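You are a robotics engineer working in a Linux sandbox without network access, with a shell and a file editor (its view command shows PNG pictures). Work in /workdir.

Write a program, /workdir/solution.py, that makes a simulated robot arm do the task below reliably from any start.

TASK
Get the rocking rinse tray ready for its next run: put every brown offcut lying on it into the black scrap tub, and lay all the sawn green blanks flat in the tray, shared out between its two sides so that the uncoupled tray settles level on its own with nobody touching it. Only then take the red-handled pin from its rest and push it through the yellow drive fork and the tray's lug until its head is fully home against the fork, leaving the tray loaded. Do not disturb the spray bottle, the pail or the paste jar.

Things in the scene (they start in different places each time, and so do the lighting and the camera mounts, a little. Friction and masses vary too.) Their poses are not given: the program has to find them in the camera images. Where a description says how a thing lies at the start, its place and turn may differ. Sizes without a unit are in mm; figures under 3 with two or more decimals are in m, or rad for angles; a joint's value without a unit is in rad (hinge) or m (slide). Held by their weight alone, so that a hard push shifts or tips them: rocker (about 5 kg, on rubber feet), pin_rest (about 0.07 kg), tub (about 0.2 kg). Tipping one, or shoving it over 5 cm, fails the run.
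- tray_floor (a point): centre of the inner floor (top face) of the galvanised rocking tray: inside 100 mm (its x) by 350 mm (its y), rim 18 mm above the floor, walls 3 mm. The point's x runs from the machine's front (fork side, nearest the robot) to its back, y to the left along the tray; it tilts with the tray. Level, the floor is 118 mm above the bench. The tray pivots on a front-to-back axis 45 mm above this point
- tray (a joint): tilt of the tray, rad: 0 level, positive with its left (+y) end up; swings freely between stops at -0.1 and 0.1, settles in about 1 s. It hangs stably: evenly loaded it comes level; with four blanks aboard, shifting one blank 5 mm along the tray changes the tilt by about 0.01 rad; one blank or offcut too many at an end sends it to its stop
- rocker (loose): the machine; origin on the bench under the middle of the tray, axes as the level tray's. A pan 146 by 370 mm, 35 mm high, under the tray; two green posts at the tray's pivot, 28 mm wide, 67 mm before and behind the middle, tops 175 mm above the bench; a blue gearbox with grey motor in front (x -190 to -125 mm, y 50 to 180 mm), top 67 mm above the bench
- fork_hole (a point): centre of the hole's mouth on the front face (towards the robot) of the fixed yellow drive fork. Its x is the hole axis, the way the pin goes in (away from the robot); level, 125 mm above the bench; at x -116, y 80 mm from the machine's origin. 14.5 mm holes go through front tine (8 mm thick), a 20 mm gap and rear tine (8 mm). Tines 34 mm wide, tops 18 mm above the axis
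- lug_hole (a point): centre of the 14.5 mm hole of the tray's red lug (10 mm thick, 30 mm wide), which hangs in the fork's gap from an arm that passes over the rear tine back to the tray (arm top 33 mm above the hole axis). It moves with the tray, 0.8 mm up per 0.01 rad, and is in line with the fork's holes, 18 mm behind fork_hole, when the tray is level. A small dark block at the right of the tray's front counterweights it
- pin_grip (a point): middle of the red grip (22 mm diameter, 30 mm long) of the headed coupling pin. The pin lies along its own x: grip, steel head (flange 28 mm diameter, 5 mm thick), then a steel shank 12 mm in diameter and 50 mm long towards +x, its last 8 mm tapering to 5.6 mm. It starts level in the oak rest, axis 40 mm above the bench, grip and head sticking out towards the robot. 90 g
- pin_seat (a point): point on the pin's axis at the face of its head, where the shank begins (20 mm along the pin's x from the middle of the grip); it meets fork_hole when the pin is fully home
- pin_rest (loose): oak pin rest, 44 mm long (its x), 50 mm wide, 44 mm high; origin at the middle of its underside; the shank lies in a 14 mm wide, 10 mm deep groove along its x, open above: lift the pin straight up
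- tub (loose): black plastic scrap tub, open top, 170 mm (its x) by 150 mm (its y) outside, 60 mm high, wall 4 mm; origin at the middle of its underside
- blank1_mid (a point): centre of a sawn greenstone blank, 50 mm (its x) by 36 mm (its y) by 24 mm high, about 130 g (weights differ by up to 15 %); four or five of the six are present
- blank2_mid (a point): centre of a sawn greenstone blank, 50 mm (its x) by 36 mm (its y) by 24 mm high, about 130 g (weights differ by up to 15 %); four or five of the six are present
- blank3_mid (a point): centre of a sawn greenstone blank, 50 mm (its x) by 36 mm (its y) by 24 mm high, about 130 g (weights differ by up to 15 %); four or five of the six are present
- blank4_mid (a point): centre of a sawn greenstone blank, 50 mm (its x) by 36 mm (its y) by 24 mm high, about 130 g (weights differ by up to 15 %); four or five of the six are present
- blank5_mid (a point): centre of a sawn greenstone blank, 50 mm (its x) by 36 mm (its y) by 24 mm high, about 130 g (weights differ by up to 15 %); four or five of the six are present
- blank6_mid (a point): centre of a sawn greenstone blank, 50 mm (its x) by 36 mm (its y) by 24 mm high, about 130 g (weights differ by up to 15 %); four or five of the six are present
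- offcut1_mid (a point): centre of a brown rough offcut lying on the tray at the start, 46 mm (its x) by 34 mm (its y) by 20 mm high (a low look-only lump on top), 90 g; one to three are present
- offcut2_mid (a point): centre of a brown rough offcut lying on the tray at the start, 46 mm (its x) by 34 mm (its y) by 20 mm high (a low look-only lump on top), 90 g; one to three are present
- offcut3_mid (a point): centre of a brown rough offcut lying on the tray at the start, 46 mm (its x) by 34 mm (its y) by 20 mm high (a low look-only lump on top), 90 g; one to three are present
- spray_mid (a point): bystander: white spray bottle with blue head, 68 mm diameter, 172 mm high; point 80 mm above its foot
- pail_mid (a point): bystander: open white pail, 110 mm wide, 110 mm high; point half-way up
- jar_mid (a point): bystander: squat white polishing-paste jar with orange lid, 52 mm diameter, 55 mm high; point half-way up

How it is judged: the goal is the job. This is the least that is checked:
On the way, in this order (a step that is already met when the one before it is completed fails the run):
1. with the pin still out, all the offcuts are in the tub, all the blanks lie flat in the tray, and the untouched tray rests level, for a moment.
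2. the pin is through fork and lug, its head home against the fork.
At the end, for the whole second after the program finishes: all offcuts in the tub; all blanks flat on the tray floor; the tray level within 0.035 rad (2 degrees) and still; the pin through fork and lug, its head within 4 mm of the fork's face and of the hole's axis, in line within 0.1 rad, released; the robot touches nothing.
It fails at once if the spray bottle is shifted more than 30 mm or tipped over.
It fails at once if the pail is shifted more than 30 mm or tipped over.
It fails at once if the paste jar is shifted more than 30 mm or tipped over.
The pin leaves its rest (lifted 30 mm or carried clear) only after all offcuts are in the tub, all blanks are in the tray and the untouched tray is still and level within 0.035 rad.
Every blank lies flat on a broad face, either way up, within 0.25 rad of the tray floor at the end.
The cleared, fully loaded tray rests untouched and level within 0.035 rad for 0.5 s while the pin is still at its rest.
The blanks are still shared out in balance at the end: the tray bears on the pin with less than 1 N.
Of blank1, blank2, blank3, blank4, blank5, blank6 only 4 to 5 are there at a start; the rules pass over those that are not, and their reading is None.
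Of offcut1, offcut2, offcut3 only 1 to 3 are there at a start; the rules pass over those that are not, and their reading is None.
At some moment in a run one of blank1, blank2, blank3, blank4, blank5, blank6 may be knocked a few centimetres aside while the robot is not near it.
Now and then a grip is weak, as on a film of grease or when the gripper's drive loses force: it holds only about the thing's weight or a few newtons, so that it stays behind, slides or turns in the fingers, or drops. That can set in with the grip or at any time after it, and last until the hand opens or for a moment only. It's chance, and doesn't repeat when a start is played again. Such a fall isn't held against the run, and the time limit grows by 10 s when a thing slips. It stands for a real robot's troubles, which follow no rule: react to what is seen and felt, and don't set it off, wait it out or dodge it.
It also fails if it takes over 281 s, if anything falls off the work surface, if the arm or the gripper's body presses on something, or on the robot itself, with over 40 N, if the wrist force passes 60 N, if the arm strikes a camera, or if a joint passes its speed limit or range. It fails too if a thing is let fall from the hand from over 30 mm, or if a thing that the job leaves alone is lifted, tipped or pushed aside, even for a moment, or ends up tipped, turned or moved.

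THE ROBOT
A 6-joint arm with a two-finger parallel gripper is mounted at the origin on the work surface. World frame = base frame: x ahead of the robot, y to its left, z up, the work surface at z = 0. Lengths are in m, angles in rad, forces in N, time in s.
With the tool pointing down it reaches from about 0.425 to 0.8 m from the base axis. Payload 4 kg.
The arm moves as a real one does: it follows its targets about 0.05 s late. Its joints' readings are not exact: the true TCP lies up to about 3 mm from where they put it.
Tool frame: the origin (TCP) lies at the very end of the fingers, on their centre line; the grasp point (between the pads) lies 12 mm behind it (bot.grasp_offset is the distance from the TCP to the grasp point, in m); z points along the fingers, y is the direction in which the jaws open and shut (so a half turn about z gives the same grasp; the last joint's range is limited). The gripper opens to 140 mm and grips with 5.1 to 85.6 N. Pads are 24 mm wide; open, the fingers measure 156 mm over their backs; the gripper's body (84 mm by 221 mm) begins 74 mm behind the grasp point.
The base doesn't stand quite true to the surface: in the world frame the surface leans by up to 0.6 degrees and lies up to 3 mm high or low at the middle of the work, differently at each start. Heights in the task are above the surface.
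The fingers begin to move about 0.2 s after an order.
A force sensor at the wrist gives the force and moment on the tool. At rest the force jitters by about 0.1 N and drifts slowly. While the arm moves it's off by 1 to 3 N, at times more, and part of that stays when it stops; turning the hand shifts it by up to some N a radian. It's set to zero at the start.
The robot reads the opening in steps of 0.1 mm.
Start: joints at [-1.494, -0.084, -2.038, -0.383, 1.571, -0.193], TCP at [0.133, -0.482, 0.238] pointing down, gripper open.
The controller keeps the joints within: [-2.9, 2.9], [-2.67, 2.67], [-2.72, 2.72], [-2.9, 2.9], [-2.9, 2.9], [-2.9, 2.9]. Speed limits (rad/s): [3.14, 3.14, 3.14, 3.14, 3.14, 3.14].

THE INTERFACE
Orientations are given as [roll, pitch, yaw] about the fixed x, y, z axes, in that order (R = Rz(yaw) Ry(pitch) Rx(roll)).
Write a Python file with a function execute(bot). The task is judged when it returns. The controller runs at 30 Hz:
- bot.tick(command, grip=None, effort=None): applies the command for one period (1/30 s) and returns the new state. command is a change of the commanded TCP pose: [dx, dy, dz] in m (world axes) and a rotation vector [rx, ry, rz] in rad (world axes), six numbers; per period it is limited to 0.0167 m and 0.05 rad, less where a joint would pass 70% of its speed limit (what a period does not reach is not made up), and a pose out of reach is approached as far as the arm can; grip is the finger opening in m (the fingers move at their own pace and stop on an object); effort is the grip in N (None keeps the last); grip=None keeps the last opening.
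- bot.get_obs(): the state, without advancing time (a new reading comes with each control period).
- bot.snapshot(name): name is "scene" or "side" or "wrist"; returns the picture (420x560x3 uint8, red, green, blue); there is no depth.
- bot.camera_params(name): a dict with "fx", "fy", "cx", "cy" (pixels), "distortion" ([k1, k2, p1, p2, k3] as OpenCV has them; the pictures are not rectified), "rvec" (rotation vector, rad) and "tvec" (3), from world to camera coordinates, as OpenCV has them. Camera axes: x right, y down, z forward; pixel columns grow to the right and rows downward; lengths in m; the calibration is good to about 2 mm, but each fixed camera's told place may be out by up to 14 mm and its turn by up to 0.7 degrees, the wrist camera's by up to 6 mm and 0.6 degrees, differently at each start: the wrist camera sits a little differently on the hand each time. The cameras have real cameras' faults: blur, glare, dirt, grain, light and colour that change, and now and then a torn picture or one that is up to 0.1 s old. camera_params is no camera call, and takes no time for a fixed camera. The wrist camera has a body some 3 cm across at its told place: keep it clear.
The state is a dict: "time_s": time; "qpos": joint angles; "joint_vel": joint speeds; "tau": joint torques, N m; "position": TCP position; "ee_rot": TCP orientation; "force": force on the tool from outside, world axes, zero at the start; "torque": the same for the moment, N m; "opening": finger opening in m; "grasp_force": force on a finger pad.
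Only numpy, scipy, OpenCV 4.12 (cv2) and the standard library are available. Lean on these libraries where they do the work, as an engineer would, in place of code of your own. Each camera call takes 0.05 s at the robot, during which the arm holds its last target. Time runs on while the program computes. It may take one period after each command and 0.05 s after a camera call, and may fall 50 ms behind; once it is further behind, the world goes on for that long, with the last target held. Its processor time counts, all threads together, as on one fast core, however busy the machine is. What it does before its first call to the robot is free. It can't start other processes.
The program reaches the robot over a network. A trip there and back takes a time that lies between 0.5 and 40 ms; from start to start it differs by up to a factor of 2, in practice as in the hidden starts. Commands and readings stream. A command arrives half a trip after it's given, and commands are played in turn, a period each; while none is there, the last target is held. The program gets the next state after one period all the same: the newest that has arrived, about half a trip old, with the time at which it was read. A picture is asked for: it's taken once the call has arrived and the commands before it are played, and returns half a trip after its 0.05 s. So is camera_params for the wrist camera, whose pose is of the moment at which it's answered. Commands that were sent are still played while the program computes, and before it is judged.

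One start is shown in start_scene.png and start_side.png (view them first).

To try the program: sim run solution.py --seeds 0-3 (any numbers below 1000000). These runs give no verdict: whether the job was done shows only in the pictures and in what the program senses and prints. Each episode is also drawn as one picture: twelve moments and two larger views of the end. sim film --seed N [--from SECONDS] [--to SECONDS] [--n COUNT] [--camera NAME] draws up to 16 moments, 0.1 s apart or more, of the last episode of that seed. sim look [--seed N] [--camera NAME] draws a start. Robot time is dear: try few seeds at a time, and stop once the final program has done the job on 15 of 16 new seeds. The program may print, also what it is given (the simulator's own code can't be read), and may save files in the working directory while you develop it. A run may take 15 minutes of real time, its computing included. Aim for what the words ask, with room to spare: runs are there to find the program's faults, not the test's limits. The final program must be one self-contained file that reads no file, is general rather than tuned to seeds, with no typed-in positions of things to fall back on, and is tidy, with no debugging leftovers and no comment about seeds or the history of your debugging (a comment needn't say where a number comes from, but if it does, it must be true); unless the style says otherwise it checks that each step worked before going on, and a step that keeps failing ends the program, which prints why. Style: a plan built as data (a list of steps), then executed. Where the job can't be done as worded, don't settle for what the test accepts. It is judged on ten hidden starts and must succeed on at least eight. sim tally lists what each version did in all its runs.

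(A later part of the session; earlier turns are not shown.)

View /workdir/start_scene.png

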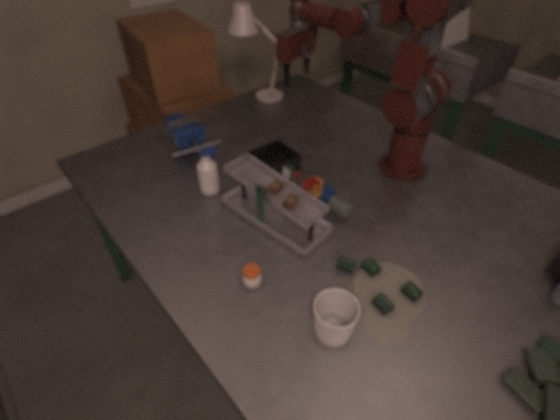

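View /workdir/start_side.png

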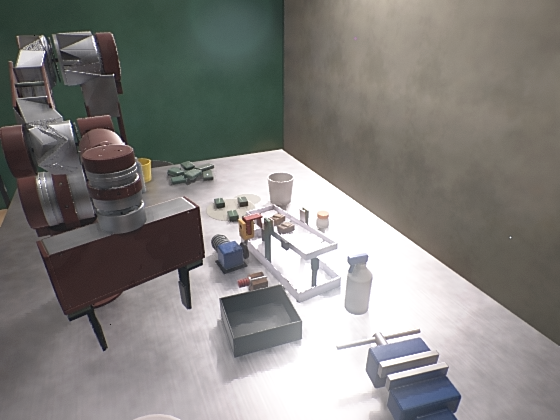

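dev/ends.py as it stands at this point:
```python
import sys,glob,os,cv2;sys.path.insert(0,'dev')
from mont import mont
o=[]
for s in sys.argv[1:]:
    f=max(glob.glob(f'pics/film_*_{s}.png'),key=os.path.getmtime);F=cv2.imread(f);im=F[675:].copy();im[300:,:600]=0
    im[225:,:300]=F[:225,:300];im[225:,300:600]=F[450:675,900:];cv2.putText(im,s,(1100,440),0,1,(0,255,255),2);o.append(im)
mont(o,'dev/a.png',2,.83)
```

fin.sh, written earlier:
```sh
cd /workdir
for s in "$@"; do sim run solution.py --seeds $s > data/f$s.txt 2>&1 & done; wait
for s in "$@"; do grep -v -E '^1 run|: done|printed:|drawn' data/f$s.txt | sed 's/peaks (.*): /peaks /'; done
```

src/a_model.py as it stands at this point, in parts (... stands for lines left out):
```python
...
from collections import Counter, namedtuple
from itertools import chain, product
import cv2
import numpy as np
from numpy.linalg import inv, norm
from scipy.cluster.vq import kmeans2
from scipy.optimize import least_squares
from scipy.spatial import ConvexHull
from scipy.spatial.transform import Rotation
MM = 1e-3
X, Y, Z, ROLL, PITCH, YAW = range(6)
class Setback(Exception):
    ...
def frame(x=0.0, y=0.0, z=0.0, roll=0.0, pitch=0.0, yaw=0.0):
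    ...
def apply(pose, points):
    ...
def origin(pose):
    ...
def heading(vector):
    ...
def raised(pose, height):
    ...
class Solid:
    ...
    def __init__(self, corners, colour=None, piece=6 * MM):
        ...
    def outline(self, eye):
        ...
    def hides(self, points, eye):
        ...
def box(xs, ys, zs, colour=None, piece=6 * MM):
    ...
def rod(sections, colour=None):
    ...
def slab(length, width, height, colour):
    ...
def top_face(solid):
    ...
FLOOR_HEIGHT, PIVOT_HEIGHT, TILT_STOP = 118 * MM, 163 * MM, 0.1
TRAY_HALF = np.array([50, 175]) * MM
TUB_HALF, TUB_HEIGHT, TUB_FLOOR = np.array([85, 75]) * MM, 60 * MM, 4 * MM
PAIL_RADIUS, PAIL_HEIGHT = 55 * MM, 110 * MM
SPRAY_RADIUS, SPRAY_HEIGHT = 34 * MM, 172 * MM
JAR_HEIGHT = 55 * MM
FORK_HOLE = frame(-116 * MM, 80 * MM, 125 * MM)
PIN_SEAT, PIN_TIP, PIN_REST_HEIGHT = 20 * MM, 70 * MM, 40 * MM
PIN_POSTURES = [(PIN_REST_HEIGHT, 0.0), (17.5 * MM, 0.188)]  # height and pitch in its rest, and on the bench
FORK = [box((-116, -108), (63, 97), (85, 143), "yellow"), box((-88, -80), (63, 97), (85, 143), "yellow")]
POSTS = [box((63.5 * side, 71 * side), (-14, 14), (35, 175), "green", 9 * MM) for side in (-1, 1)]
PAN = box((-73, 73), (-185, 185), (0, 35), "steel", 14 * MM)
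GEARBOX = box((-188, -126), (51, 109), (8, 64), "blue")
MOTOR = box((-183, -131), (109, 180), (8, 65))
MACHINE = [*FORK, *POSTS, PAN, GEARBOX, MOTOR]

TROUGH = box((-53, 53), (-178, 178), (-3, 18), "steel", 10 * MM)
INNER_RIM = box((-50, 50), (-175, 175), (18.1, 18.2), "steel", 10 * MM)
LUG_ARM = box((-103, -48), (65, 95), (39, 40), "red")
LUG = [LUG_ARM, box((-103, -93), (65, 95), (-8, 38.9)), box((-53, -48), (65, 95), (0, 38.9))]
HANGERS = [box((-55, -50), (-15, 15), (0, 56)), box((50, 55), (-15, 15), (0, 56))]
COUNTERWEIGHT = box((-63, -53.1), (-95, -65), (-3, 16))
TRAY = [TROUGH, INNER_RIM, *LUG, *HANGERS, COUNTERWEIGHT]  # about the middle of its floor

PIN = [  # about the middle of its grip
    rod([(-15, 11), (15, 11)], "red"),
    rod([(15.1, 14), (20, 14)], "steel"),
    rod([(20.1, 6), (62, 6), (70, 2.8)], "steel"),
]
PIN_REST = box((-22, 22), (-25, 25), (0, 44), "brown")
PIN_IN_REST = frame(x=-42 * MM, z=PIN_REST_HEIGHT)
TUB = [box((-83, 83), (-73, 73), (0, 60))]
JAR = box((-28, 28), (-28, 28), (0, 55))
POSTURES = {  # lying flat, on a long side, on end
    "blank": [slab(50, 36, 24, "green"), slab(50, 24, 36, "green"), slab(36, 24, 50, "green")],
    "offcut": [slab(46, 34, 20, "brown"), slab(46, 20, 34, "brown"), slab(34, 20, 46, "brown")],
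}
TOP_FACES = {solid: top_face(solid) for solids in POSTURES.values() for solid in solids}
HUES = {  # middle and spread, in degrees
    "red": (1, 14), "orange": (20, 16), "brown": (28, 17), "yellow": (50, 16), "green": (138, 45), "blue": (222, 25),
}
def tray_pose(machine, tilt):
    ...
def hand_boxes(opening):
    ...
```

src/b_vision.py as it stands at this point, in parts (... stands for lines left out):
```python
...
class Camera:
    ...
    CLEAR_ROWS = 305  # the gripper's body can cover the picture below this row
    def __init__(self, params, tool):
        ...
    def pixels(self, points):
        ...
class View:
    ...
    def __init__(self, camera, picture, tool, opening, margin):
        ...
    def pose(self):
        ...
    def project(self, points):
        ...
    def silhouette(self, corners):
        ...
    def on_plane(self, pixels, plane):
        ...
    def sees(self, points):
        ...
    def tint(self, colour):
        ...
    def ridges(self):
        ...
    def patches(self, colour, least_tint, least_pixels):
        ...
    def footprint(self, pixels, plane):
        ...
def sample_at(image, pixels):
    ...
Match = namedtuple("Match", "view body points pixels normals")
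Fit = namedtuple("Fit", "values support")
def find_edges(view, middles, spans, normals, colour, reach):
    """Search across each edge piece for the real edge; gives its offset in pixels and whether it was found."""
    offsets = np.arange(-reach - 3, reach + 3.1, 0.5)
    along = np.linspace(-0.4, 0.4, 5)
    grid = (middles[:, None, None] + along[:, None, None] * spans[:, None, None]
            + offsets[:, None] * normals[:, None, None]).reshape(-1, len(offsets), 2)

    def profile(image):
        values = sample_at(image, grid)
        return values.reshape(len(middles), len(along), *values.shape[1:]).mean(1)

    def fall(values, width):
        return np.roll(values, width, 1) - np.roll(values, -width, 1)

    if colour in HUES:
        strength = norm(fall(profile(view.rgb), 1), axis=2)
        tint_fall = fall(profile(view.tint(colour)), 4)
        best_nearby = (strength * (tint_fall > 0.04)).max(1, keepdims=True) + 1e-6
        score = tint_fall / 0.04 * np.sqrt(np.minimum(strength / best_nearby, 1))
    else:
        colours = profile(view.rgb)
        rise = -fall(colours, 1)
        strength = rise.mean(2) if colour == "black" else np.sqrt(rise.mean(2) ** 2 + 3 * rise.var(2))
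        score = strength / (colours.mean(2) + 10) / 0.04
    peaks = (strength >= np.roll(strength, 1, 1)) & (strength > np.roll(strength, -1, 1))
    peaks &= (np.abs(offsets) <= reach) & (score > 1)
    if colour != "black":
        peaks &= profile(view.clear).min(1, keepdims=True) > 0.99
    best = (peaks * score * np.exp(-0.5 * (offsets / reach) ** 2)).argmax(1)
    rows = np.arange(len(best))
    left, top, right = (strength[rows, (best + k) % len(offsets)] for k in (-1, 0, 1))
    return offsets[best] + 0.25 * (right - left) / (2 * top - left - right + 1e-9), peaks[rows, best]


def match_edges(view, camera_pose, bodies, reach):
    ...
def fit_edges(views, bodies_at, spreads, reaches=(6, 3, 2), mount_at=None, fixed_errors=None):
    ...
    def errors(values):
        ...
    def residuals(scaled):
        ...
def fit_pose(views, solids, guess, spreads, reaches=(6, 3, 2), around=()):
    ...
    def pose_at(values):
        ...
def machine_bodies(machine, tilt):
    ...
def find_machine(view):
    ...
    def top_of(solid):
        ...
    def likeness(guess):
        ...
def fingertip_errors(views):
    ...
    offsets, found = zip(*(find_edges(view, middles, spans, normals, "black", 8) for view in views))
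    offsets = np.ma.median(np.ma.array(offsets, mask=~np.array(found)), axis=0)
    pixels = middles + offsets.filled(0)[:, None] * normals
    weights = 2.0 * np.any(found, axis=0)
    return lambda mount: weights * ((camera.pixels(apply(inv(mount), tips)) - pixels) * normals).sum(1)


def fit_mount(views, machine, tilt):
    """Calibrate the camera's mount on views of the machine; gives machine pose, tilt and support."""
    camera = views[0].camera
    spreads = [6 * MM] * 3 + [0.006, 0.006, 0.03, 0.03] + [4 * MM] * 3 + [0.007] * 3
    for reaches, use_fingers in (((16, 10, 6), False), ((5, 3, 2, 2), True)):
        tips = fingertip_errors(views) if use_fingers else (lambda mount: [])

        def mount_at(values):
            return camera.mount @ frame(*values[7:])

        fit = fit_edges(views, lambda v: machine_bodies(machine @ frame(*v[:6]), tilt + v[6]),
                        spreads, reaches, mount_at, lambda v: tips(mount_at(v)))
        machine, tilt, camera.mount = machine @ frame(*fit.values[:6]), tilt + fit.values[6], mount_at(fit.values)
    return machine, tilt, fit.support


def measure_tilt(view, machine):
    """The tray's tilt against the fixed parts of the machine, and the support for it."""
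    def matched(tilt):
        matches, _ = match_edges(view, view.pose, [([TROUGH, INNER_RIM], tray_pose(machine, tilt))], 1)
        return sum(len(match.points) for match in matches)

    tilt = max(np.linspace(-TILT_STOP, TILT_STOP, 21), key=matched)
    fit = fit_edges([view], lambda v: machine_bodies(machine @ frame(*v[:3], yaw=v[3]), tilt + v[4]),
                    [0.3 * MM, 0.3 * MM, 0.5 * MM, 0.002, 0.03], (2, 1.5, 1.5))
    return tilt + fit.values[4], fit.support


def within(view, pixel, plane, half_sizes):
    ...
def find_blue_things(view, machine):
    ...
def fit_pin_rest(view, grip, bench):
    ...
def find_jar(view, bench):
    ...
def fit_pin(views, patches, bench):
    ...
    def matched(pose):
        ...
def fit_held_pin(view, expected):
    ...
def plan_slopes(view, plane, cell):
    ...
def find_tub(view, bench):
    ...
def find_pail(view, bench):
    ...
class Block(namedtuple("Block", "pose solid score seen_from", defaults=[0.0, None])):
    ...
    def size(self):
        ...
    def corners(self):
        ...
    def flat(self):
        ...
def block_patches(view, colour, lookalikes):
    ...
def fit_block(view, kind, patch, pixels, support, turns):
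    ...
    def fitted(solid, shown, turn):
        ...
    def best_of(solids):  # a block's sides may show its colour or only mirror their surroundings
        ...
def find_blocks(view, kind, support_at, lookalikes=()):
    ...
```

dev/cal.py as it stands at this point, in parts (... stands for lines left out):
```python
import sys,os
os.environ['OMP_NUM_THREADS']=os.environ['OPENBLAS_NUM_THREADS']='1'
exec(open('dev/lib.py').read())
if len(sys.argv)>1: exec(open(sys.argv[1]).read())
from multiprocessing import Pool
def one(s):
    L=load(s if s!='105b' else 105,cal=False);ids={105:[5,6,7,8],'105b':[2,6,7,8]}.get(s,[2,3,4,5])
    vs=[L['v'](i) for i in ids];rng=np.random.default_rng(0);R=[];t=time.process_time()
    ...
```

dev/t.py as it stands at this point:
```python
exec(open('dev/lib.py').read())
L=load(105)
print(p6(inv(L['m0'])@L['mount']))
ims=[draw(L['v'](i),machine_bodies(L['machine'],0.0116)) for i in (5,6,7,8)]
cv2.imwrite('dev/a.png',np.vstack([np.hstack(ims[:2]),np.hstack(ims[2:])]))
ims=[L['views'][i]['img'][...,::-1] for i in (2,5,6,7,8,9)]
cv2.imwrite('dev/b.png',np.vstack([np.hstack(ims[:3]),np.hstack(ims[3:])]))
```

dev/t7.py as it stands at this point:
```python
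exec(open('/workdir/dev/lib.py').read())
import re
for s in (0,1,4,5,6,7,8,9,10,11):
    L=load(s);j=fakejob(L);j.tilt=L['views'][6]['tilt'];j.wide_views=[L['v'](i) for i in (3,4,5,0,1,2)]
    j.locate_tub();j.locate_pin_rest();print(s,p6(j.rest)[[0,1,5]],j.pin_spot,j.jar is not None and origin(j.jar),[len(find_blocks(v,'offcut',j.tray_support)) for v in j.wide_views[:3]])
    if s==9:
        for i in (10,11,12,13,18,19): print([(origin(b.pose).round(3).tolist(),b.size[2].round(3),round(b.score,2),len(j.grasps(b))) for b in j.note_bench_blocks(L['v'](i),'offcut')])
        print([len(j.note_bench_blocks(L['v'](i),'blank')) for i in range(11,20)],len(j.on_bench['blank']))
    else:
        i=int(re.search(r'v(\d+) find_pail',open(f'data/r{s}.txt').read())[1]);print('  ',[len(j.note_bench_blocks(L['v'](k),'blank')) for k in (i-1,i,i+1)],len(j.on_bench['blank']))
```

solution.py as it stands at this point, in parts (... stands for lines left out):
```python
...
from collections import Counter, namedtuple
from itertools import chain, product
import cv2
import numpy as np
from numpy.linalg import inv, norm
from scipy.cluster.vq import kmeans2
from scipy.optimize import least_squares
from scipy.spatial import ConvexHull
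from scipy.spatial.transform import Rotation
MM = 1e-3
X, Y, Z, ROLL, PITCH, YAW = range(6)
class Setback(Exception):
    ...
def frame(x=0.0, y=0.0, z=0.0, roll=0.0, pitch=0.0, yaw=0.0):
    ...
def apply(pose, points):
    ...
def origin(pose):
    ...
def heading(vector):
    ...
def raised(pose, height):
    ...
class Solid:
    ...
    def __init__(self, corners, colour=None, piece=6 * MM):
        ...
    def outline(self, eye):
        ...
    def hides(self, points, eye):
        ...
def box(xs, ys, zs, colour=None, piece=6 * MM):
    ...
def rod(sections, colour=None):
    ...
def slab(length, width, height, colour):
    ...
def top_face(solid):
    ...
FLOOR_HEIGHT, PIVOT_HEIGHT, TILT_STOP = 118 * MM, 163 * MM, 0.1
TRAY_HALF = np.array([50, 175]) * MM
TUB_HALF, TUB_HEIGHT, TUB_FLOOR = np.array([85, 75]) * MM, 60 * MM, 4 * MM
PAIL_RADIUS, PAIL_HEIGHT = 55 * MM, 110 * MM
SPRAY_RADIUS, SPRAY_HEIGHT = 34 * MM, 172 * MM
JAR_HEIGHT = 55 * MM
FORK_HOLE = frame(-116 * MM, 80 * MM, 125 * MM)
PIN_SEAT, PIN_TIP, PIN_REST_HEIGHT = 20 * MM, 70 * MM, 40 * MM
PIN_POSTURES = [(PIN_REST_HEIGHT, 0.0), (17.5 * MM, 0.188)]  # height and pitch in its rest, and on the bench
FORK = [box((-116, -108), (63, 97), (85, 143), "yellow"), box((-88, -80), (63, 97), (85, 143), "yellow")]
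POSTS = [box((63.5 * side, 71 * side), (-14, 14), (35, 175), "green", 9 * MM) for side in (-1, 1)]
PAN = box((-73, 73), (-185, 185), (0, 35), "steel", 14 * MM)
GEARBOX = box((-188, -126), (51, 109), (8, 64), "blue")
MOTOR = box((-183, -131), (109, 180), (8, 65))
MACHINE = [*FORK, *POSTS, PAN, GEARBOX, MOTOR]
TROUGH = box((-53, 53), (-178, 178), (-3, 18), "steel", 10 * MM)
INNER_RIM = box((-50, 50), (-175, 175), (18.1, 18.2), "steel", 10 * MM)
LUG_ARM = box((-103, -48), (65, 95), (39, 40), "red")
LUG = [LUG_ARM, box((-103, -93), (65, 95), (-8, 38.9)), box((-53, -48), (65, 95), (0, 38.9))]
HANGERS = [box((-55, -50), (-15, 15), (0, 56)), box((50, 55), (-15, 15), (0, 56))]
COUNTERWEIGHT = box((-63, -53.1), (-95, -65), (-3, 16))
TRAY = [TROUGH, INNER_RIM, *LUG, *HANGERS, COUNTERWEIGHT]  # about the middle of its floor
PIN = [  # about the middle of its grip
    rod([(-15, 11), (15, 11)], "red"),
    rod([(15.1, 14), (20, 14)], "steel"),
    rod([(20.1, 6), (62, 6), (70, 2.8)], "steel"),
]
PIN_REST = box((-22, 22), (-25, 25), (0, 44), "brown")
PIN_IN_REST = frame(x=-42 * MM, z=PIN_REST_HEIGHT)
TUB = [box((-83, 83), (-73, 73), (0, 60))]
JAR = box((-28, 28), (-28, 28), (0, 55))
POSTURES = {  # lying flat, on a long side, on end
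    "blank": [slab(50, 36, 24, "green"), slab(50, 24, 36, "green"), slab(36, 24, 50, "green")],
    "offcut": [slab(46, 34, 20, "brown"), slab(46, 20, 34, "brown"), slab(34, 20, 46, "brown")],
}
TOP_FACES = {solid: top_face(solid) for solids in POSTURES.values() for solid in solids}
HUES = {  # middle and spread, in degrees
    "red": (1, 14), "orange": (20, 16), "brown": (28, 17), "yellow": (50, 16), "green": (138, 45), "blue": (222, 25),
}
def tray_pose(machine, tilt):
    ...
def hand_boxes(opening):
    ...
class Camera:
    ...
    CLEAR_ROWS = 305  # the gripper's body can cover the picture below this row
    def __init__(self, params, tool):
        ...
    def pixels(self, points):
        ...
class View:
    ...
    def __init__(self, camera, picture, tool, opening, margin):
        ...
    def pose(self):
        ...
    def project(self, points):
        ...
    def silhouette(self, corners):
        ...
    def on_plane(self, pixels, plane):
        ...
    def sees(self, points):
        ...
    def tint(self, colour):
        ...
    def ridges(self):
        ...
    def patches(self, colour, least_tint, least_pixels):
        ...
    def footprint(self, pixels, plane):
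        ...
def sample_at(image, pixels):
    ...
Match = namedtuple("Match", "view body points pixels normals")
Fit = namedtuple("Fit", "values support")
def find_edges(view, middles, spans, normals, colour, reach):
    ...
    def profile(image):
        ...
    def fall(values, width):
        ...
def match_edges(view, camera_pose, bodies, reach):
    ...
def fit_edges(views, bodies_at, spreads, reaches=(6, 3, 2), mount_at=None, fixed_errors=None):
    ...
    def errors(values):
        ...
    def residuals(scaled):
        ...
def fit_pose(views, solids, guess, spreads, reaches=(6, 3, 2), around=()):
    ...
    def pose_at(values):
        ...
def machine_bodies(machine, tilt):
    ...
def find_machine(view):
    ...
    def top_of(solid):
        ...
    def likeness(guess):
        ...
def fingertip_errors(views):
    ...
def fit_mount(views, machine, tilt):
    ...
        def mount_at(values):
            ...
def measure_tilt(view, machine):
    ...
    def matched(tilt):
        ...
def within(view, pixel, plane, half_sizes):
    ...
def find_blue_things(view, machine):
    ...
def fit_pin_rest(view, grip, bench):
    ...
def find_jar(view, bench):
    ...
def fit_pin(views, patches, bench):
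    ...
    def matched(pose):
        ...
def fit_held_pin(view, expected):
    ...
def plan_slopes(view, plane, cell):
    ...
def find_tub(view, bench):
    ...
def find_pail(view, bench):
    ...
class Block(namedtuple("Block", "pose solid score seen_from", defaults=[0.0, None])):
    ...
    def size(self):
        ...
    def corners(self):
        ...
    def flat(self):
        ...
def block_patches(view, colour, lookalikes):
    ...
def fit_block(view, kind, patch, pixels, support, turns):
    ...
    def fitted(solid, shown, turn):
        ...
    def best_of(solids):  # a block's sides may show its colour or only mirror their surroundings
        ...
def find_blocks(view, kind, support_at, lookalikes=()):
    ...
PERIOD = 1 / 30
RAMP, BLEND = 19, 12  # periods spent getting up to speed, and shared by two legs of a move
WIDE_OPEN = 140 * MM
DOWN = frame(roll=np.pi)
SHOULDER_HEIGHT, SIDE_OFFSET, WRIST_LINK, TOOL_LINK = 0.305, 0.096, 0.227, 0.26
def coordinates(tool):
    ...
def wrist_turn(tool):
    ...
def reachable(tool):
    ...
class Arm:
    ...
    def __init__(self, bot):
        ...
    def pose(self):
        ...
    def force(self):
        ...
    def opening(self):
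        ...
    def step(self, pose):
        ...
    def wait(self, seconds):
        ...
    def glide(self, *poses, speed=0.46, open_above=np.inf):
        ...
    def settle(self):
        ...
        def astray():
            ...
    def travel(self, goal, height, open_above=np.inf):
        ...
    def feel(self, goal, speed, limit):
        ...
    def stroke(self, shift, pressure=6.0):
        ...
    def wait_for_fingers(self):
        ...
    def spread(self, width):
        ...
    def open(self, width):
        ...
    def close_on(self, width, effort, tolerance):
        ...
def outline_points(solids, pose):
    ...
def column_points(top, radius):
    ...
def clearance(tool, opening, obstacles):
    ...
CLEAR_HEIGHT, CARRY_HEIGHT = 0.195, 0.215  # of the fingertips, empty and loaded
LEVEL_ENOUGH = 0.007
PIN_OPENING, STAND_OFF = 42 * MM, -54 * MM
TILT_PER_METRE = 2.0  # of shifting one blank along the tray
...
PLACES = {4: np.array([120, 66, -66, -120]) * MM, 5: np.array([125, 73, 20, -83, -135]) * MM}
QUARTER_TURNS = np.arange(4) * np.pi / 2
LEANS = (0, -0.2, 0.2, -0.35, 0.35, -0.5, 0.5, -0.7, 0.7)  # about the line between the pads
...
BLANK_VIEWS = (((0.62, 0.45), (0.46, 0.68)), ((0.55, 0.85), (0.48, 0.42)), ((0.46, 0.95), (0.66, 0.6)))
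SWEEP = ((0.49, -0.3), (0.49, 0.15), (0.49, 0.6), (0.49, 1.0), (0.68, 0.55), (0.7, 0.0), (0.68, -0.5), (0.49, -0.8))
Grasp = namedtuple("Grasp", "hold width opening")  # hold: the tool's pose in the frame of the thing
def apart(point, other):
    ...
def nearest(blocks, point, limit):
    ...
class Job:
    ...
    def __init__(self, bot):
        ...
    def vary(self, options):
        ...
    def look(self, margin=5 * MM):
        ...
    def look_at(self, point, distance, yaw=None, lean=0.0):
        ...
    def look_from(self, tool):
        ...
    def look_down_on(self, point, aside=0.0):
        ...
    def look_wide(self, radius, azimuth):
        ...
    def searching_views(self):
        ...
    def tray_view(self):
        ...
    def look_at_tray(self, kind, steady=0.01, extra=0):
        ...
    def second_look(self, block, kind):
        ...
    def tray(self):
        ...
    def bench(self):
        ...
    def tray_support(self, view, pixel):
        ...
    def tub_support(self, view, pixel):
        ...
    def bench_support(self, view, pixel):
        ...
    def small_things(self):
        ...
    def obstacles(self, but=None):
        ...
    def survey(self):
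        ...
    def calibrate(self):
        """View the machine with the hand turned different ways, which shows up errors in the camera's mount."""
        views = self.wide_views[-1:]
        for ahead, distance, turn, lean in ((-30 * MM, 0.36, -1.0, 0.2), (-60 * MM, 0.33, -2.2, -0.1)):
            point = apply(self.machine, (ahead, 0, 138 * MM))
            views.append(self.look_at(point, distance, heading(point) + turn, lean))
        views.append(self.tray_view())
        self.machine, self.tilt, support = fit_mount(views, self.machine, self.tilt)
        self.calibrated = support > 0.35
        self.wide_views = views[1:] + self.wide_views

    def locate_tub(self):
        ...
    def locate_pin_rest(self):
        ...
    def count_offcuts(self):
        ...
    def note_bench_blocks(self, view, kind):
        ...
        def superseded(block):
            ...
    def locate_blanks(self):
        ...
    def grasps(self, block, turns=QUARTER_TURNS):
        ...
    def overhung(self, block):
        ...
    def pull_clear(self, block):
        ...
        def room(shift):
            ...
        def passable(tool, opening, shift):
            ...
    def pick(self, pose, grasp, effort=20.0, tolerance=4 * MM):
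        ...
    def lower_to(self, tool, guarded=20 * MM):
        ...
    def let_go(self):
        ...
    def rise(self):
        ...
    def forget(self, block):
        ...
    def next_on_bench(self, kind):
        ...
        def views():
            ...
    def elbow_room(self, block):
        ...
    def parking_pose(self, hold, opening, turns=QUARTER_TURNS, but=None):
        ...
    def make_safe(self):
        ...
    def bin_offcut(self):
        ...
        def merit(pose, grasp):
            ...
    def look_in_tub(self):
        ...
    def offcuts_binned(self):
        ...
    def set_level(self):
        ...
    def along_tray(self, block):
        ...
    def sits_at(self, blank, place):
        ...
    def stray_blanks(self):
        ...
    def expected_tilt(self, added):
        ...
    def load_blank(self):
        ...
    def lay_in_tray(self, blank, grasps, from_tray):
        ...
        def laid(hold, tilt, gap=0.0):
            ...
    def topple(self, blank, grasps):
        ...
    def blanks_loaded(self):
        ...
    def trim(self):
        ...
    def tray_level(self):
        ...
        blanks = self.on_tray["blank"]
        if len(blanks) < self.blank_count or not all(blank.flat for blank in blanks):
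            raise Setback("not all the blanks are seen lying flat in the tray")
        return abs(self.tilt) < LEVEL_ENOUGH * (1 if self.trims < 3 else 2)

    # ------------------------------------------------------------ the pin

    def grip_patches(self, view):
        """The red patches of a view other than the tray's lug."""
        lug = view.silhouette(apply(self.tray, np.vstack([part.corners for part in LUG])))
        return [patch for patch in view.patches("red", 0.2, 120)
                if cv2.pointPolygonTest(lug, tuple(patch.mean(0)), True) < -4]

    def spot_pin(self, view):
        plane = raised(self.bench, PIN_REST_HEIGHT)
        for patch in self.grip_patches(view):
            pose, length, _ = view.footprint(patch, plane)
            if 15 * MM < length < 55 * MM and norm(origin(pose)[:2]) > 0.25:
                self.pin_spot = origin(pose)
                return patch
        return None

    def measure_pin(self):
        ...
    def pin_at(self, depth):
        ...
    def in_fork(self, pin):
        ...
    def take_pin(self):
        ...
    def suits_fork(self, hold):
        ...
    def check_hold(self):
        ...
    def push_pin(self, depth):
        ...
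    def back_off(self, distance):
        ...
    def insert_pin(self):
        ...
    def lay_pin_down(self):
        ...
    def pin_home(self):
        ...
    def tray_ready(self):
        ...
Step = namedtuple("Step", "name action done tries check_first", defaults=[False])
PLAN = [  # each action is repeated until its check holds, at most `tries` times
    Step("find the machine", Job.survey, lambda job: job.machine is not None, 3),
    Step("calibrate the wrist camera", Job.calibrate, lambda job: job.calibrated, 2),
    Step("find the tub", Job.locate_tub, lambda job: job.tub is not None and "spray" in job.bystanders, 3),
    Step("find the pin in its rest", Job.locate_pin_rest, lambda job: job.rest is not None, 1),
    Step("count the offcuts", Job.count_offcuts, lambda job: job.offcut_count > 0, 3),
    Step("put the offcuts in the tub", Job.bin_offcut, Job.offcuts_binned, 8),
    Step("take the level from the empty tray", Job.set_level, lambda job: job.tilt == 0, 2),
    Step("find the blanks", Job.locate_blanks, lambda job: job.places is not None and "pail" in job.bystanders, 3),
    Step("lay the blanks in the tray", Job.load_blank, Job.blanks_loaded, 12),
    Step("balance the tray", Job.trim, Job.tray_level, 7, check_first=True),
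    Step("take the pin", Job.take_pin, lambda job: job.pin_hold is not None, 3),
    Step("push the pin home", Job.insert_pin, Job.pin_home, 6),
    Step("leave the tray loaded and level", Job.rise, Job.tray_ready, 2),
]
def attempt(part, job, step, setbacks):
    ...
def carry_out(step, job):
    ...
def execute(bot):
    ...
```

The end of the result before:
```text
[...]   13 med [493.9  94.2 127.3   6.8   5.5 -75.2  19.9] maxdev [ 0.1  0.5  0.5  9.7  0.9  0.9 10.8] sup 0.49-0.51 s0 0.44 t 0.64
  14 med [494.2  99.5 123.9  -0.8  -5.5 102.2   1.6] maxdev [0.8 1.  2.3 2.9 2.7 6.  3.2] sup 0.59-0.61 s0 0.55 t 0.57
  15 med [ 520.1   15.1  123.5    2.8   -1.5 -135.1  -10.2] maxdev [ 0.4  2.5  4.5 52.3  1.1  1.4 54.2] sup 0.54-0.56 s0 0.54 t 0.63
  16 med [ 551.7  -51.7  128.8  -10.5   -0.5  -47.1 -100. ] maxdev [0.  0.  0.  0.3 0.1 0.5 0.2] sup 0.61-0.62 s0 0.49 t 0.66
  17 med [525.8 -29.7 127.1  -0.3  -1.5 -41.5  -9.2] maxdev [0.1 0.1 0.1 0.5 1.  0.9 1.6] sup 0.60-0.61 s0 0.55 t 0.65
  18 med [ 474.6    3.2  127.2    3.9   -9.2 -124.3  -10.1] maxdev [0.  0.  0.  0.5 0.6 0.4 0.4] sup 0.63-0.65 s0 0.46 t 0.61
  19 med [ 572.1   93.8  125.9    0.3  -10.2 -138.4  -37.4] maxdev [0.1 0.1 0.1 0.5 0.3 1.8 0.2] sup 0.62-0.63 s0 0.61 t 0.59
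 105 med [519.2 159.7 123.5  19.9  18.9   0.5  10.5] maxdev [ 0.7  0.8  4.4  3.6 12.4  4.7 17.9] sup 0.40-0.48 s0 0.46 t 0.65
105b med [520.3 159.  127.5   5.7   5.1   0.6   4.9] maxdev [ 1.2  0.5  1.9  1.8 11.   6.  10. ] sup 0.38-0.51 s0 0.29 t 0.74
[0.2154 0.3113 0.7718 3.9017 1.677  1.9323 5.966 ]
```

```bash
cd /workdir && cat > dev/e.py <<'E'
exec(open('dev/ed.py').read())
with F('a_model.py') as f:
    f.r('''LUG_ARM = box''','''RIM = box((-51.5, 51.5), (-176.5, 176.5), (18.01, 18.02), "bright line", 10 * MM)
LUG_ARM = box''')
    f.r("TRAY = [TROUGH, INNER_RIM, *LUG","TRAY = [TROUGH, INNER_RIM, RIM, *LUG")
with F('b_vision.py') as f:
    f.r('''    else:
        colours = profile(view.rgb)
''','''    elif colour == "bright line":
        brightness = profile(view.brightness)
        strength = brightness - (np.roll(brightness, 6, 1) + np.roll(brightness, -6, 1)) / 2
        score = (brightness - np.maximum(np.roll(brightness, 6, 1), np.roll(brightness, -6, 1))) / 0.05
    else:
        colours = profile(view.rgb)
''')
    f.between('def fit_mount','def measure_tilt','''def fit_mount(views, machine, tilt):
    """Calibrate the camera's mount on views of the machine; gives machine pose, tilt and support."""
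    camera = views[0].camera
    spreads = [6 * MM] * 3 + [0.006, 0.006, 0.03, 0.03] + [4 * MM] * 3 + [0.007] * 3
    for reaches, use_fingers in (((16, 10, 6), False), ((5, 3, 2, 2), True)):
        tips = fingertip_errors(views) if use_fingers else (lambda mount: [])

        def mount_at(values):
            return camera.mount @ frame(*values[7:])

        def fixed_errors(values):
            lean = (machine @ frame(*values[:6]))[Z, :2]
            return [*tips(mount_at(values)), *lean / LS]

        fit = fit_edges(views, lambda v: machine_bodies(machine @ frame(*v[:6]), tilt + v[6]),
                        spreads, reaches, mount_at, fixed_errors)
        machine, tilt, camera.mount = machine @ frame(*fit.values[:6]), tilt + fit.values[6], mount_at(fit.values)
    return machine, tilt, fit.support


''')
E
cat dev/ed.py; python3 dev/e.py; echo 'LS=0.005'>dev/p.py; python3 dev/cal.py dev/p.py;  echo 'LS=0.0015'>dev/p.py; python3 dev/cal.py dev/p.py
```

```text
import re
class F:
    def __init__(s,p): s.p='/workdir/src/'+p;s.s=open(s.p).read()
    def __enter__(s): return s
    def __exit__(s,e,*a):
        if e is None: open(s.p,'w').write(s.s)
    def r(s,a,b):
        assert s.s.count(a)==1,(s.s.count(a),a);s.s=s.s.replace(a,b)
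    def between(s,a,b,new):
        i=s.s.index(a);j=s.s.index(b,i+1);s.s=s.s[:i]+new+s.s[j:]
   0 med [ 516.1  -52.9  128.6    3.5    1.  -144.8  -21.7] maxdev [0.  0.  0.  0.2 0.1 0.1 0.3] sup 0.61-0.61 s0 0.70 t 0.66
   1 med [503.4  48.1 126.4   0.5   5.5 130.8  53. ] maxdev [0.  0.  0.1 0.8 0.1 0.3 0.9] sup 0.65-0.66 s0 0.76 t 0.65
   2 med [ 530.4  -68.8  124.7    5.    -4.4 -121.9   84.4] maxdev [0.  0.  0.1 0.9 0.2 0.3 1. ] sup 0.56-0.57 s0 0.64 t 0.68
   3 med [ 545.1   34.2  123.4    6.5  -10.7   23.4 -105.8] maxdev [0.  0.1 0.1 1.  0.1 0.8 1. ] sup 0.59-0.60 s0 0.63 t 0.68
   4 med [ 561.5  125.7  129.7   -2.     2.7 -131.6 -100.3] maxdev [0.  0.  0.2 0.3 0.2 0.6 0.1] sup 0.66-0.67 s0 0.72 t 0.64
   5 med [598.7  89.6 125.7   4.1  -1.9 -66.8  15.2] maxdev [0.2 0.2 0.  0.5 0.2 2.7 0.3] sup 0.65-0.66 s0 0.78 t 0.65
   6 med [542.2  25.3 128.8   2.5   4.6 -41.1  -3.4] maxdev [0.  0.  0.1 0.4 0.2 0.5 0.6] sup 0.70-0.70 s0 0.80 t 0.63
   7 med [589.5  33.4 128.1  11.1  -5.6 -74.9   6. ] maxdev [0.1 0.2 0.3 3.  0.2 2.3 3.7] sup 0.61-0.62 s0 0.58 t 0.67
   8 med [497.2 120.7 125.8  -3.6   1.6  82.2   8.6] maxdev [0.  0.  0.  0.2 0.3 0.2 0.2] sup 0.64-0.65 s0 0.70 t 0.63
   9 med [589.1 108.3 125.4  -2.2   5.3  78.1 -44.5] maxdev [0.1 0.1 0.1 0.2 0.1 1.2 0.3] sup 0.60-0.61 s0 0.67 t 0.65
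  10 med [ 517.6  -18.4  128.     0.1    5.  -105.6   99.1] maxdev [0.  0.  0.  0.2 0.2 0.2 0.2] sup 0.63-0.63 s0 0.69 t 0.65
  11 med [ 583.1  -40.5  123.5   -5.8   -3.9 -141.2  104.5] maxdev [0.  0.  0.  0.4 0.2 0.3 0.5] sup 0.65-0.66 s0 0.68 t 0.66
  12 med [599.5  55.3 127.4  -5.5  -8.5 -97.8 -49.6] maxdev [0.2 0.2 0.1 0.8 0.4 3.7 1.3] sup 0.56-0.57 s0 0.56 t 0.70
  13 med [493.8  94.1 127.    4.3   4.4 -74.   22.3] maxdev [0.  0.1 0.1 0.8 0.4 0.5 1. ] sup 0.49-0.49 s0 0.47 t 0.67
  14 med [494.2  99.5 123.9  -1.8  -4.8 102.6   1.3] maxdev [0.4 0.4 1.1 1.  1.3 2.3 1.8] sup 0.55-0.57 s0 0.53 t 0.69
  15 med [ 520.2   15.1  123.5    3.    -1.2 -135.8  -10.7] maxdev [0.  0.  0.1 0.7 0.1 0.2 0.7] sup 0.51-0.51 s0 0.51 t 0.69
  16 med [ 551.7  -51.8  128.8   -8.2   -1.2  -46.7 -101.4] maxdev [0.  0.  0.  0.1 0.2 0.1 0.1] sup 0.59-0.60 s0 0.67 t 0.69
  17 med [525.7 -29.7 126.7   1.6  -2.1 -38.6   7.9] maxdev [0.  0.  0.1 0.5 0.2 0.4 0.6] sup 0.65-0.66 s0 0.73 t 0.67
  18 med [ 474.5    3.1  127.1    3.6   -8.3 -123.5  -10.1] maxdev [0.  0.  0.  0.2 0.2 0.2 0.2] sup 0.65-0.65 s0 0.62 t 0.64
  19 med [ 572.2   93.9  126.     1.    -8.5 -140.2  -37.5] maxdev [0.1 0.1 0.1 0.4 0.4 1.4 0.1] sup 0.59-0.60 s0 0.59 t 0.64
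 105 med [520.3 158.5 128.9   1.1   0.6   0.6  -4.1] maxdev [0.  0.  0.1 1.  0.2 0.4 1.1] sup 0.56-0.56 s0 0.59 t 0.62
105b med [520.3 158.5 128.9   0.7   0.9   0.2  -3.3] maxdev [0.  0.  0.  0.4 0.2 0.3 0.4] sup 0.56-0.57 s0 0.60 t 0.61
[0.067  0.0776 0.1235 0.6443 0.2525 0.8686 0.7483]
   0 med [ 516.1  -53.   128.3    0.8    0.4 -144.8  -19.3] maxdev [0.  0.  0.  0.1 0.1 0.1 0.1] sup 0.61-0.62 s0 0.70 t 0.57
   1 med [503.4  48.2 125.9   0.    1.6 130.8  53.2] maxdev [0.  0.  0.  0.2 0.1 0.5 0.4] sup 0.64-0.65 s0 0.76 t 0.59
   2 med [ 530.4  -69.   124.7    0.3   -1.7 -121.5   88.4] maxdev [0.  0.  0.1 0.4 0.1 0.2 0.4] sup 0.56-0.56 s0 0.64 t 0.60
   3 med [545.   33.8 124.    0.8  -3.1  24.8 -99.8] maxdev [0.  0.  0.1 0.1 0.1 0.7 0.2] sup 0.60-0.60 s0 0.63 t 0.60
   4 med [ 561.5  125.7  129.7   -0.8    1.1 -131.5 -100.7] maxdev [0.1 0.  0.2 0.1 0.  0.3 0.2] sup 0.66-0.67 s0 0.72 t 0.57
   5 med [598.4  89.3 125.6   0.8  -0.9 -63.4  17. ] maxdev [0.2 0.1 0.  0.1 0.1 2.1 0.3] sup 0.65-0.66 s0 0.78 t 0.57
   6 med [542.3  25.3 128.4   0.6   1.7 -41.8  -1.6] maxdev [0.  0.  0.  0.1 0.1 0.3 0.2] sup 0.70-0.70 s0 0.80 t 0.59
   7 med [589.   32.8 127.7   1.7  -2.  -68.8  13.7] maxdev [0.1 0.1 0.  0.1 0.1 1.2 0.3] sup 0.60-0.61 s0 0.58 t 0.57
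   8 med [497.2 120.7 125.9  -1.3   0.4  82.2   7.3] maxdev [0.  0.  0.  0.1 0.  0.1 0.1] sup 0.64-0.64 s0 0.70 t 0.55
   9 med [589.  108.1 125.1  -0.7   1.7  80.3 -46.1] maxdev [0.1 0.1 0.  0.2 0.1 0.9 0.3] sup 0.58-0.59 s0 0.67 t 0.55
  10 med [ 517.8  -18.2  127.6    0.     1.4 -107.4   99.1] maxdev [0.  0.  0.  0.1 0.1 0.4 0.2] sup 0.62-0.63 s0 0.69 t 0.55
  11 med [ 583.   -40.5  124.    -1.4   -1.3 -139.4  100.3] maxdev [0.  0.  0.  0.2 0.1 0.3 0.4] sup 0.64-0.65 s0 0.68 t 0.58
  12 med [599.1  55.1 128.4  -0.6  -3.2 -93.3 -55.2] maxdev [0.3 0.2 0.  0.2 0.1 4.  1.4] sup 0.54-0.54 s0 0.56 t 0.56
  13 med [493.7  93.9 126.5   0.7   1.2 -72.4  26.1] maxdev [0.  0.  0.  0.1 0.1 0.3 0.4] sup 0.49-0.50 s0 0.47 t 0.55
  14 med [494.1  99.3 124.9  -0.5  -2.3 103.2   1.2] maxdev [0.2 0.2 0.6 0.1 0.3 1.3 0.9] sup 0.55-0.56 s0 0.53 t 0.58
  15 med [ 520.2   15.1  123.5    0.9   -0.4 -136.2   -9.1] maxdev [0.  0.  0.  0.1 0.1 0.1 0.2] sup 0.50-0.51 s0 0.51 t 0.59
  16 med [ 551.7  -51.7  129.3   -1.3   -1.   -46.3 -107.6] maxdev [0.  0.1 0.1 0.3 0.1 0.3 0.7] sup 0.59-0.60 s0 0.67 t 0.71
  17 med [525.7 -29.8 126.7   0.4  -0.8 -38.    8.8] maxdev [0.  0.  0.  0.1 0.1 0.3 0.3] sup 0.65-0.66 s0 0.73 t 0.68
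  18 med [ 474.4    2.9  127.5    0.7   -2.6 -122.    -7.4] maxdev [0.  0.  0.  0.1 0.  0.2 0.2] sup 0.64-0.65 s0 0.62 t 0.69
  19 med [ 572.2   93.9  126.6    0.3   -2.3 -141.7  -36.5] maxdev [0.1 0.1 0.  0.1 0.1 1.1 0. ] sup 0.60-0.61 s0 0.59 t 0.72
 105 med [520.2 158.3 128.8  -0.    0.1   1.8  -3.2] maxdev [0.  0.  0.1 0.2 0.1 0.5 0.1] sup 0.56-0.56 s0 0.59 t 0.76
105b med [520.3 158.4 128.8   0.    0.2   0.7  -2.7] maxdev [0.  0.  0.  0.1 0.1 0.3 0.2] sup 0.56-0.57 s0 0.60 t 0.75
[0.0542 0.0623 0.0749 0.1407 0.0803 0.7122 0.3375]
```

```bash
cd /workdir && cat > dev/e.py <<'E'
exec(open('dev/ed.py').read())
with F('b_vision.py') as f:
    f.r("*lean / LS]","*lean / 0.0035]  # the bench is very nearly level")
    f.r("[([TROUGH, INNER_RIM], tray_pose","[([TROUGH, INNER_RIM, RIM], tray_pose")
E
python3 dev/e.py; cat > dev/tl.py <<'E'
import sys,os,re
os.environ['OMP_NUM_THREADS']=os.environ['OPENBLAS_NUM_THREADS']='1'
exec(open('dev/lib.py').read())
from multiprocessing import Pool
def one(s):
    L=load(s,cal=False);ids={105:[5,6,7,8]}.get(s,[2,3,4,5])
    vs=[L['v'](i) for i in ids]
    m,ti,s0=find_machine(vs[0]);m,ti,su=fit_mount(vs,m,ti)
    a=[];b=[];c=[]
    for l in open(f'data/r{s}.txt'):
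        g=re.search(r'v(\d+) measure_tilt \[\s*(\S+)',l)
        if g:
            t,u=measure_tilt(L['v'](int(g[1])),m);a.append(float(g[2])*1e3);b.append(t*1e3);c.append(u)
    f=lambda x:' '.join(f'{v:4.0f}' for v in x)
    return f"{s} cal {ti*1e3:.0f} roll {p6(m)[3]*1e3:.1f} sup {min(c):.2f}\n old {f(a)}\n new {f(b)}"
with Pool(4) as p:
    print('\n'.join(p.map(one,[*range(20),105],1)))
E
python3 dev/tl.py
```

```text
0 cal -21 roll 2.8 sup 0.58
 old  -22  -22   -8   -8 -103 -103  -18  -18 -102 -102    5    5    5    6
 new  -22  -22   -8   -8 -103 -103  -18  -18 -102 -103    5    5    5    6
1 cal 53 roll 0.6 sup 0.64
 old   53   53   97   97    6    7   -0    0 -110 -110    2    2 -109 -109   16   17  -12  -12  -12  -12   -1   -1
 new   52   53   96   96    6    6   -1   -1 -111 -111    1    1 -110 -110   15   16  -12  -13  -13  -13   -2   -2
2 cal 86 roll 2.8 sup 0.65
 old   82   82    2    2 -103 -103 -103 -103 -104 -104 -103 -104 -102 -103  -19  -18  -19  -18   -2   -2   -1   -2   -5   -6
 new   86   86    7    7  -96  -96  -96  -96  -96  -96  -96  -97  -95  -96  -12  -11  -12  -11    5    5    6    6    2    1
3 cal -102 roll 2.9 sup 0.64
 old -115 -115  -13  -13 -102 -101 -102 -102 -100 -102 -102 -102   10   10   10   10   -3   -3   -3   -3
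 new -103 -103   -1   -1 -102 -102 -103 -103 -101 -102 -103 -103    9    9    9    9   -4   -4   -4   -4
4 cal -100 roll -1.8 sup 0.71
 old -100 -100 -100 -100    2    2  -99  -99  -98  -99  -99  -99  -98  -99   19   18   18   18    1    1
 new -101 -101 -101 -101    2    2 -100 -100  -99 -100 -100 -100  -98  -99   18   18   18   18    1    0
5 cal 16 roll 3.4 sup 0.73
 old   14   14 -101 -101  -10   -9   -5   -5 -101 -101 -101 -101 -101 -101 -100  -99   16   16   16   16   -4   -4
 new   16   16 -100 -100   -8   -8   -4   -4 -100  -99 -100 -100  -99  -99  -99  -98   18   18   18   18   -2   -3
6 cal -2 roll 1.5 sup 0.79
 old   -2   -2   -3   -3 -105 -105 -105 -106 -105 -105 -105 -105   17   16   16   16   -3   -3
 new   -2   -2   -3   -4 -106 -106 -106 -106 -105 -106 -105 -106   17   17   17   16   -3   -3
7 cal 11 roll 6.3 sup 0.72
 old   -3   -2  -99  -98  -14  -14  -14  -14 -117 -117 -101 -117 -116 -116   47   47   47   48   -2   -2
 new   10   10 -104 -104   -1   -1   -1   -1 -104 -104 -103 -104 -104 -104   60   60   60   61   12   12
8 cal 9 roll -3.2 sup 0.73
 old   10   10    9   10  108  108    2    2  -99  -99  -99  -99  -99  -99  -18  -18  -18  -18    9    9   -6   -5
 new    9    9    9    9  108  108    2    2 -100 -100 -100 -100 -100 -100  -19  -19  -19  -19    8    8   -6   -6
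9 cal -45 roll -2.1 sup 0.70
 old  -42  -42  -78  -78
 new  -43  -43  -80  -80
10 cal 99 roll 0.2 sup 0.73
 old  100   99   99   99   99   99   -4   -4 -102 -102 -102 -102 -102 -102 -102 -102  -15  -16  -16  -15    5    5
 new   99   99   99   99   99   99   -4   -4 -106 -106 -106 -106 -106 -106 -106 -106  -19  -19  -19  -19    1    1
11 cal 104 roll -4.8 sup 0.73
 old  105  105    4    4   -0   -0  -96  -97  -96  -97  -95  -97  -95  -96   33   33   33   33    0   -0
 new  103  103    0   -1   -1   -1 -103 -103 -103 -103 -103 -103 -103 -103   33   33   33   33   -0   -1
12 cal -52 roll -3.1 sup 0.65
 old  -49  -49
 new  -52  -52
13 cal 24 roll 2.6 sup 0.66
 old   24   23
 new   26   25
14 cal 2 roll -1.9 sup 0.68
 old   -1   -0
 new   -1   -0
15 cal -10 roll 2.3 sup 0.64
 old  -11  -11
 new  -11  -11
16 cal -102 roll -6.8 sup 0.71
 old -101 -101
 new -103 -103
17 cal 8 roll 1.0 sup 0.79
 old    8    9
 new    8    8
18 cal -10 roll 3.0 sup 0.75
 old   -9  -10
 new   -9   -9
19 cal -37 roll 0.9 sup 0.68
 old  -37  -37
 new  -37  -37
105 cal -4 roll 0.4 sup 0.65
 old  -95  -95  -67  -95  -95 -100  -99  -99  -70  -70 -100 -100  -92  -92  -95  -94  -96  -98  -91  -92
 new   -4   -4   -3   -3   -3   -8   -8   -6   -6   -6   -8   -8   -2   -2   -3   -3   -5   -6   -1   -0
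```

```bash
cd /workdir && cat > dev/t.py <<'E'
exec(open('dev/lib.py').read())
for s in [*range(20),105]:
    L=load(s);j=fakejob(L);out=[]
    for i in range(min(len(L['views']),9 if s==105 else 6)):
        j.tilt=L['views'][min(len(L['views'])-1,9 if s==105 else 6)]['tilt'];v=L['v'](i)
        for p in j.grip_patches(v):
            po,l,w=v.footprint(p,raised(j.bench,.04));h=(v.hsv[p[:,1],p[:,0],0]+180)%360-180
            if .015<l<.055: out.append(f"({po[0,3]*1e3:.0f},{po[1,3]*1e3:.0f} h{np.median(h):.0f})")
    print(s,*out)
E
python3 dev/t.py
```

```text
0 (425,-156 h-2) (421,-156 h1) (422,-155 h1) (424,-155 h1)
1 (451,-195 h-0) (445,-195 h1) (818,-9 h13)
2 (403,-147 h-3) (399,-145 h-0) (400,-145 h0)
3 (428,-112 h0) (417,-109 h1)
4 (479,-52 h2) (479,-51 h3)
5 (384,-260 h2)
6 (360,-230 h1) (360,-230 h0)
7 (508,-150 h-1) (505,-153 h-1)
8 (459,-184 h2) (460,-183 h-0) (460,-184 h-4)
9 (486,-251 h-1) (486,-250 h-1) (487,-248 h2)
10 (414,-136 h1) (410,-137 h2) (420,-131 h2)
11 (482,-138 h1) (484,-128 h0) (481,-133 h0) (481,-134 h1) (489,-135 h1)
12 (462,-180 h0) (458,-180 h-1)
13 (421,-116 h-1) (419,-114 h-0)
14 (452,-126 h0) (448,-126 h0)
15 (475,-287 h12) (417,-120 h-0) (799,-4 h14) (821,1 h13) (410,-115 h-1) (836,1 h14) (804,-5 h14) (814,-11 h14) (420,-119 h-1) (574,-29 h7)
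16 (385,-245 h-0) (849,-14 h14) (839,-33 h15) (840,-31 h15) (380,-245 h-1)
17 (450,-184 h2) (446,-183 h2) (447,-183 h2)
18 (395,-165 h0) (393,-164 h-1)
19 (406,-138 h0) (865,22 h14) (401,-136 h-1) (868,18 h14)
105 (467,-145 h-1) (769,40 h13) (777,40 h14) (467,-145 h-1) (769,39 h13) (780,37 h15) (783,37 h16) (460,-156 h-0) (785,42 h14) (459,-157 h-0) (766,37 h15)
```

```bash
cd /workdir && cat > dev/e.py <<'E'
exec(open('dev/ed.py').read())
with F('d_job.py') as f:
    f.between('    def grip_patches','    def spot_pin','''    def grip_patches(self, view):
        """The red patches of a view, other than the tray's lug and the fringes of orange things."""
        def hue(patch):
            return np.median((view.hsv[patch[:, 1], patch[:, 0], 0] + 180) % 360 - 180)

        lug = view.silhouette(apply(self.tray, np.vstack([part.corners for part in LUG])))
        return [patch for patch in view.patches("red", 0.2, 120)
                if hue(patch) < 8 and cv2.pointPolygonTest(lug, tuple(patch.mean(0)), True) < -4]

''')
    f.r("self.calibrated = support > 0.35","self.calibrated = support > 0.38")
E
python3 dev/e.py; cat src/*.py > solution.py; cat dev/fin.sh; bash dev/fin.sh 105 108 109 110; python3 dev/ends.py 105 108 109 110
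```

View /workdir/dev/a.png

```text
cd /workdir
for s in "$@"; do sim run solution.py --seeds $s > data/f$s.txt 2>&1 & done; wait
for s in "$@"; do grep -v -E '^1 run|: done|printed:|drawn' data/f$s.txt | sed 's/peaks (.*): /peaks /'; done
seed 105: ran (121.33 s, 3.72 s of it while the program computed)
  peaks {'wrist_N': 11.64, 'joint_speed': 0.71}
    Ready: 1 offcut(s) in the tub, 4 blanks in the tray, tilt -0.004 rad, pin 1.0 mm from home.
seed 108: ran (162.76 s, 4.97 s of it while the program computed)
  peaks {'wrist_N': 11.31, 'joint_speed': 0.63}
    121.2 s  lay the blanks in the tray: the blank is no longer where it was seen
    Ready: 2 offcut(s) in the tub, 4 blanks in the tray, tilt -0.006 rad, pin 0.5 mm from home.
seed 109: ran (138.72 s, 3.99 s of it while the program computed)
  peaks {'wrist_N': 8.77, 'joint_speed': 0.64}
     31.9 s  put the offcuts in the tub: it slipped out of the fingers
    Ready: 2 offcut(s) in the tub, 4 blanks in the tray, tilt -0.001 rad, pin 0.7 mm from home.
seed 110: ran (166.24 s, 5.19 s of it while the program computed)
  peaks {'wrist_N': 11.61, 'joint_speed': 0.6}
    Ready: 2 offcut(s) in the tub, 5 blanks in the tray, tilt -0.005 rad, pin 0.6 mm from home.
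```

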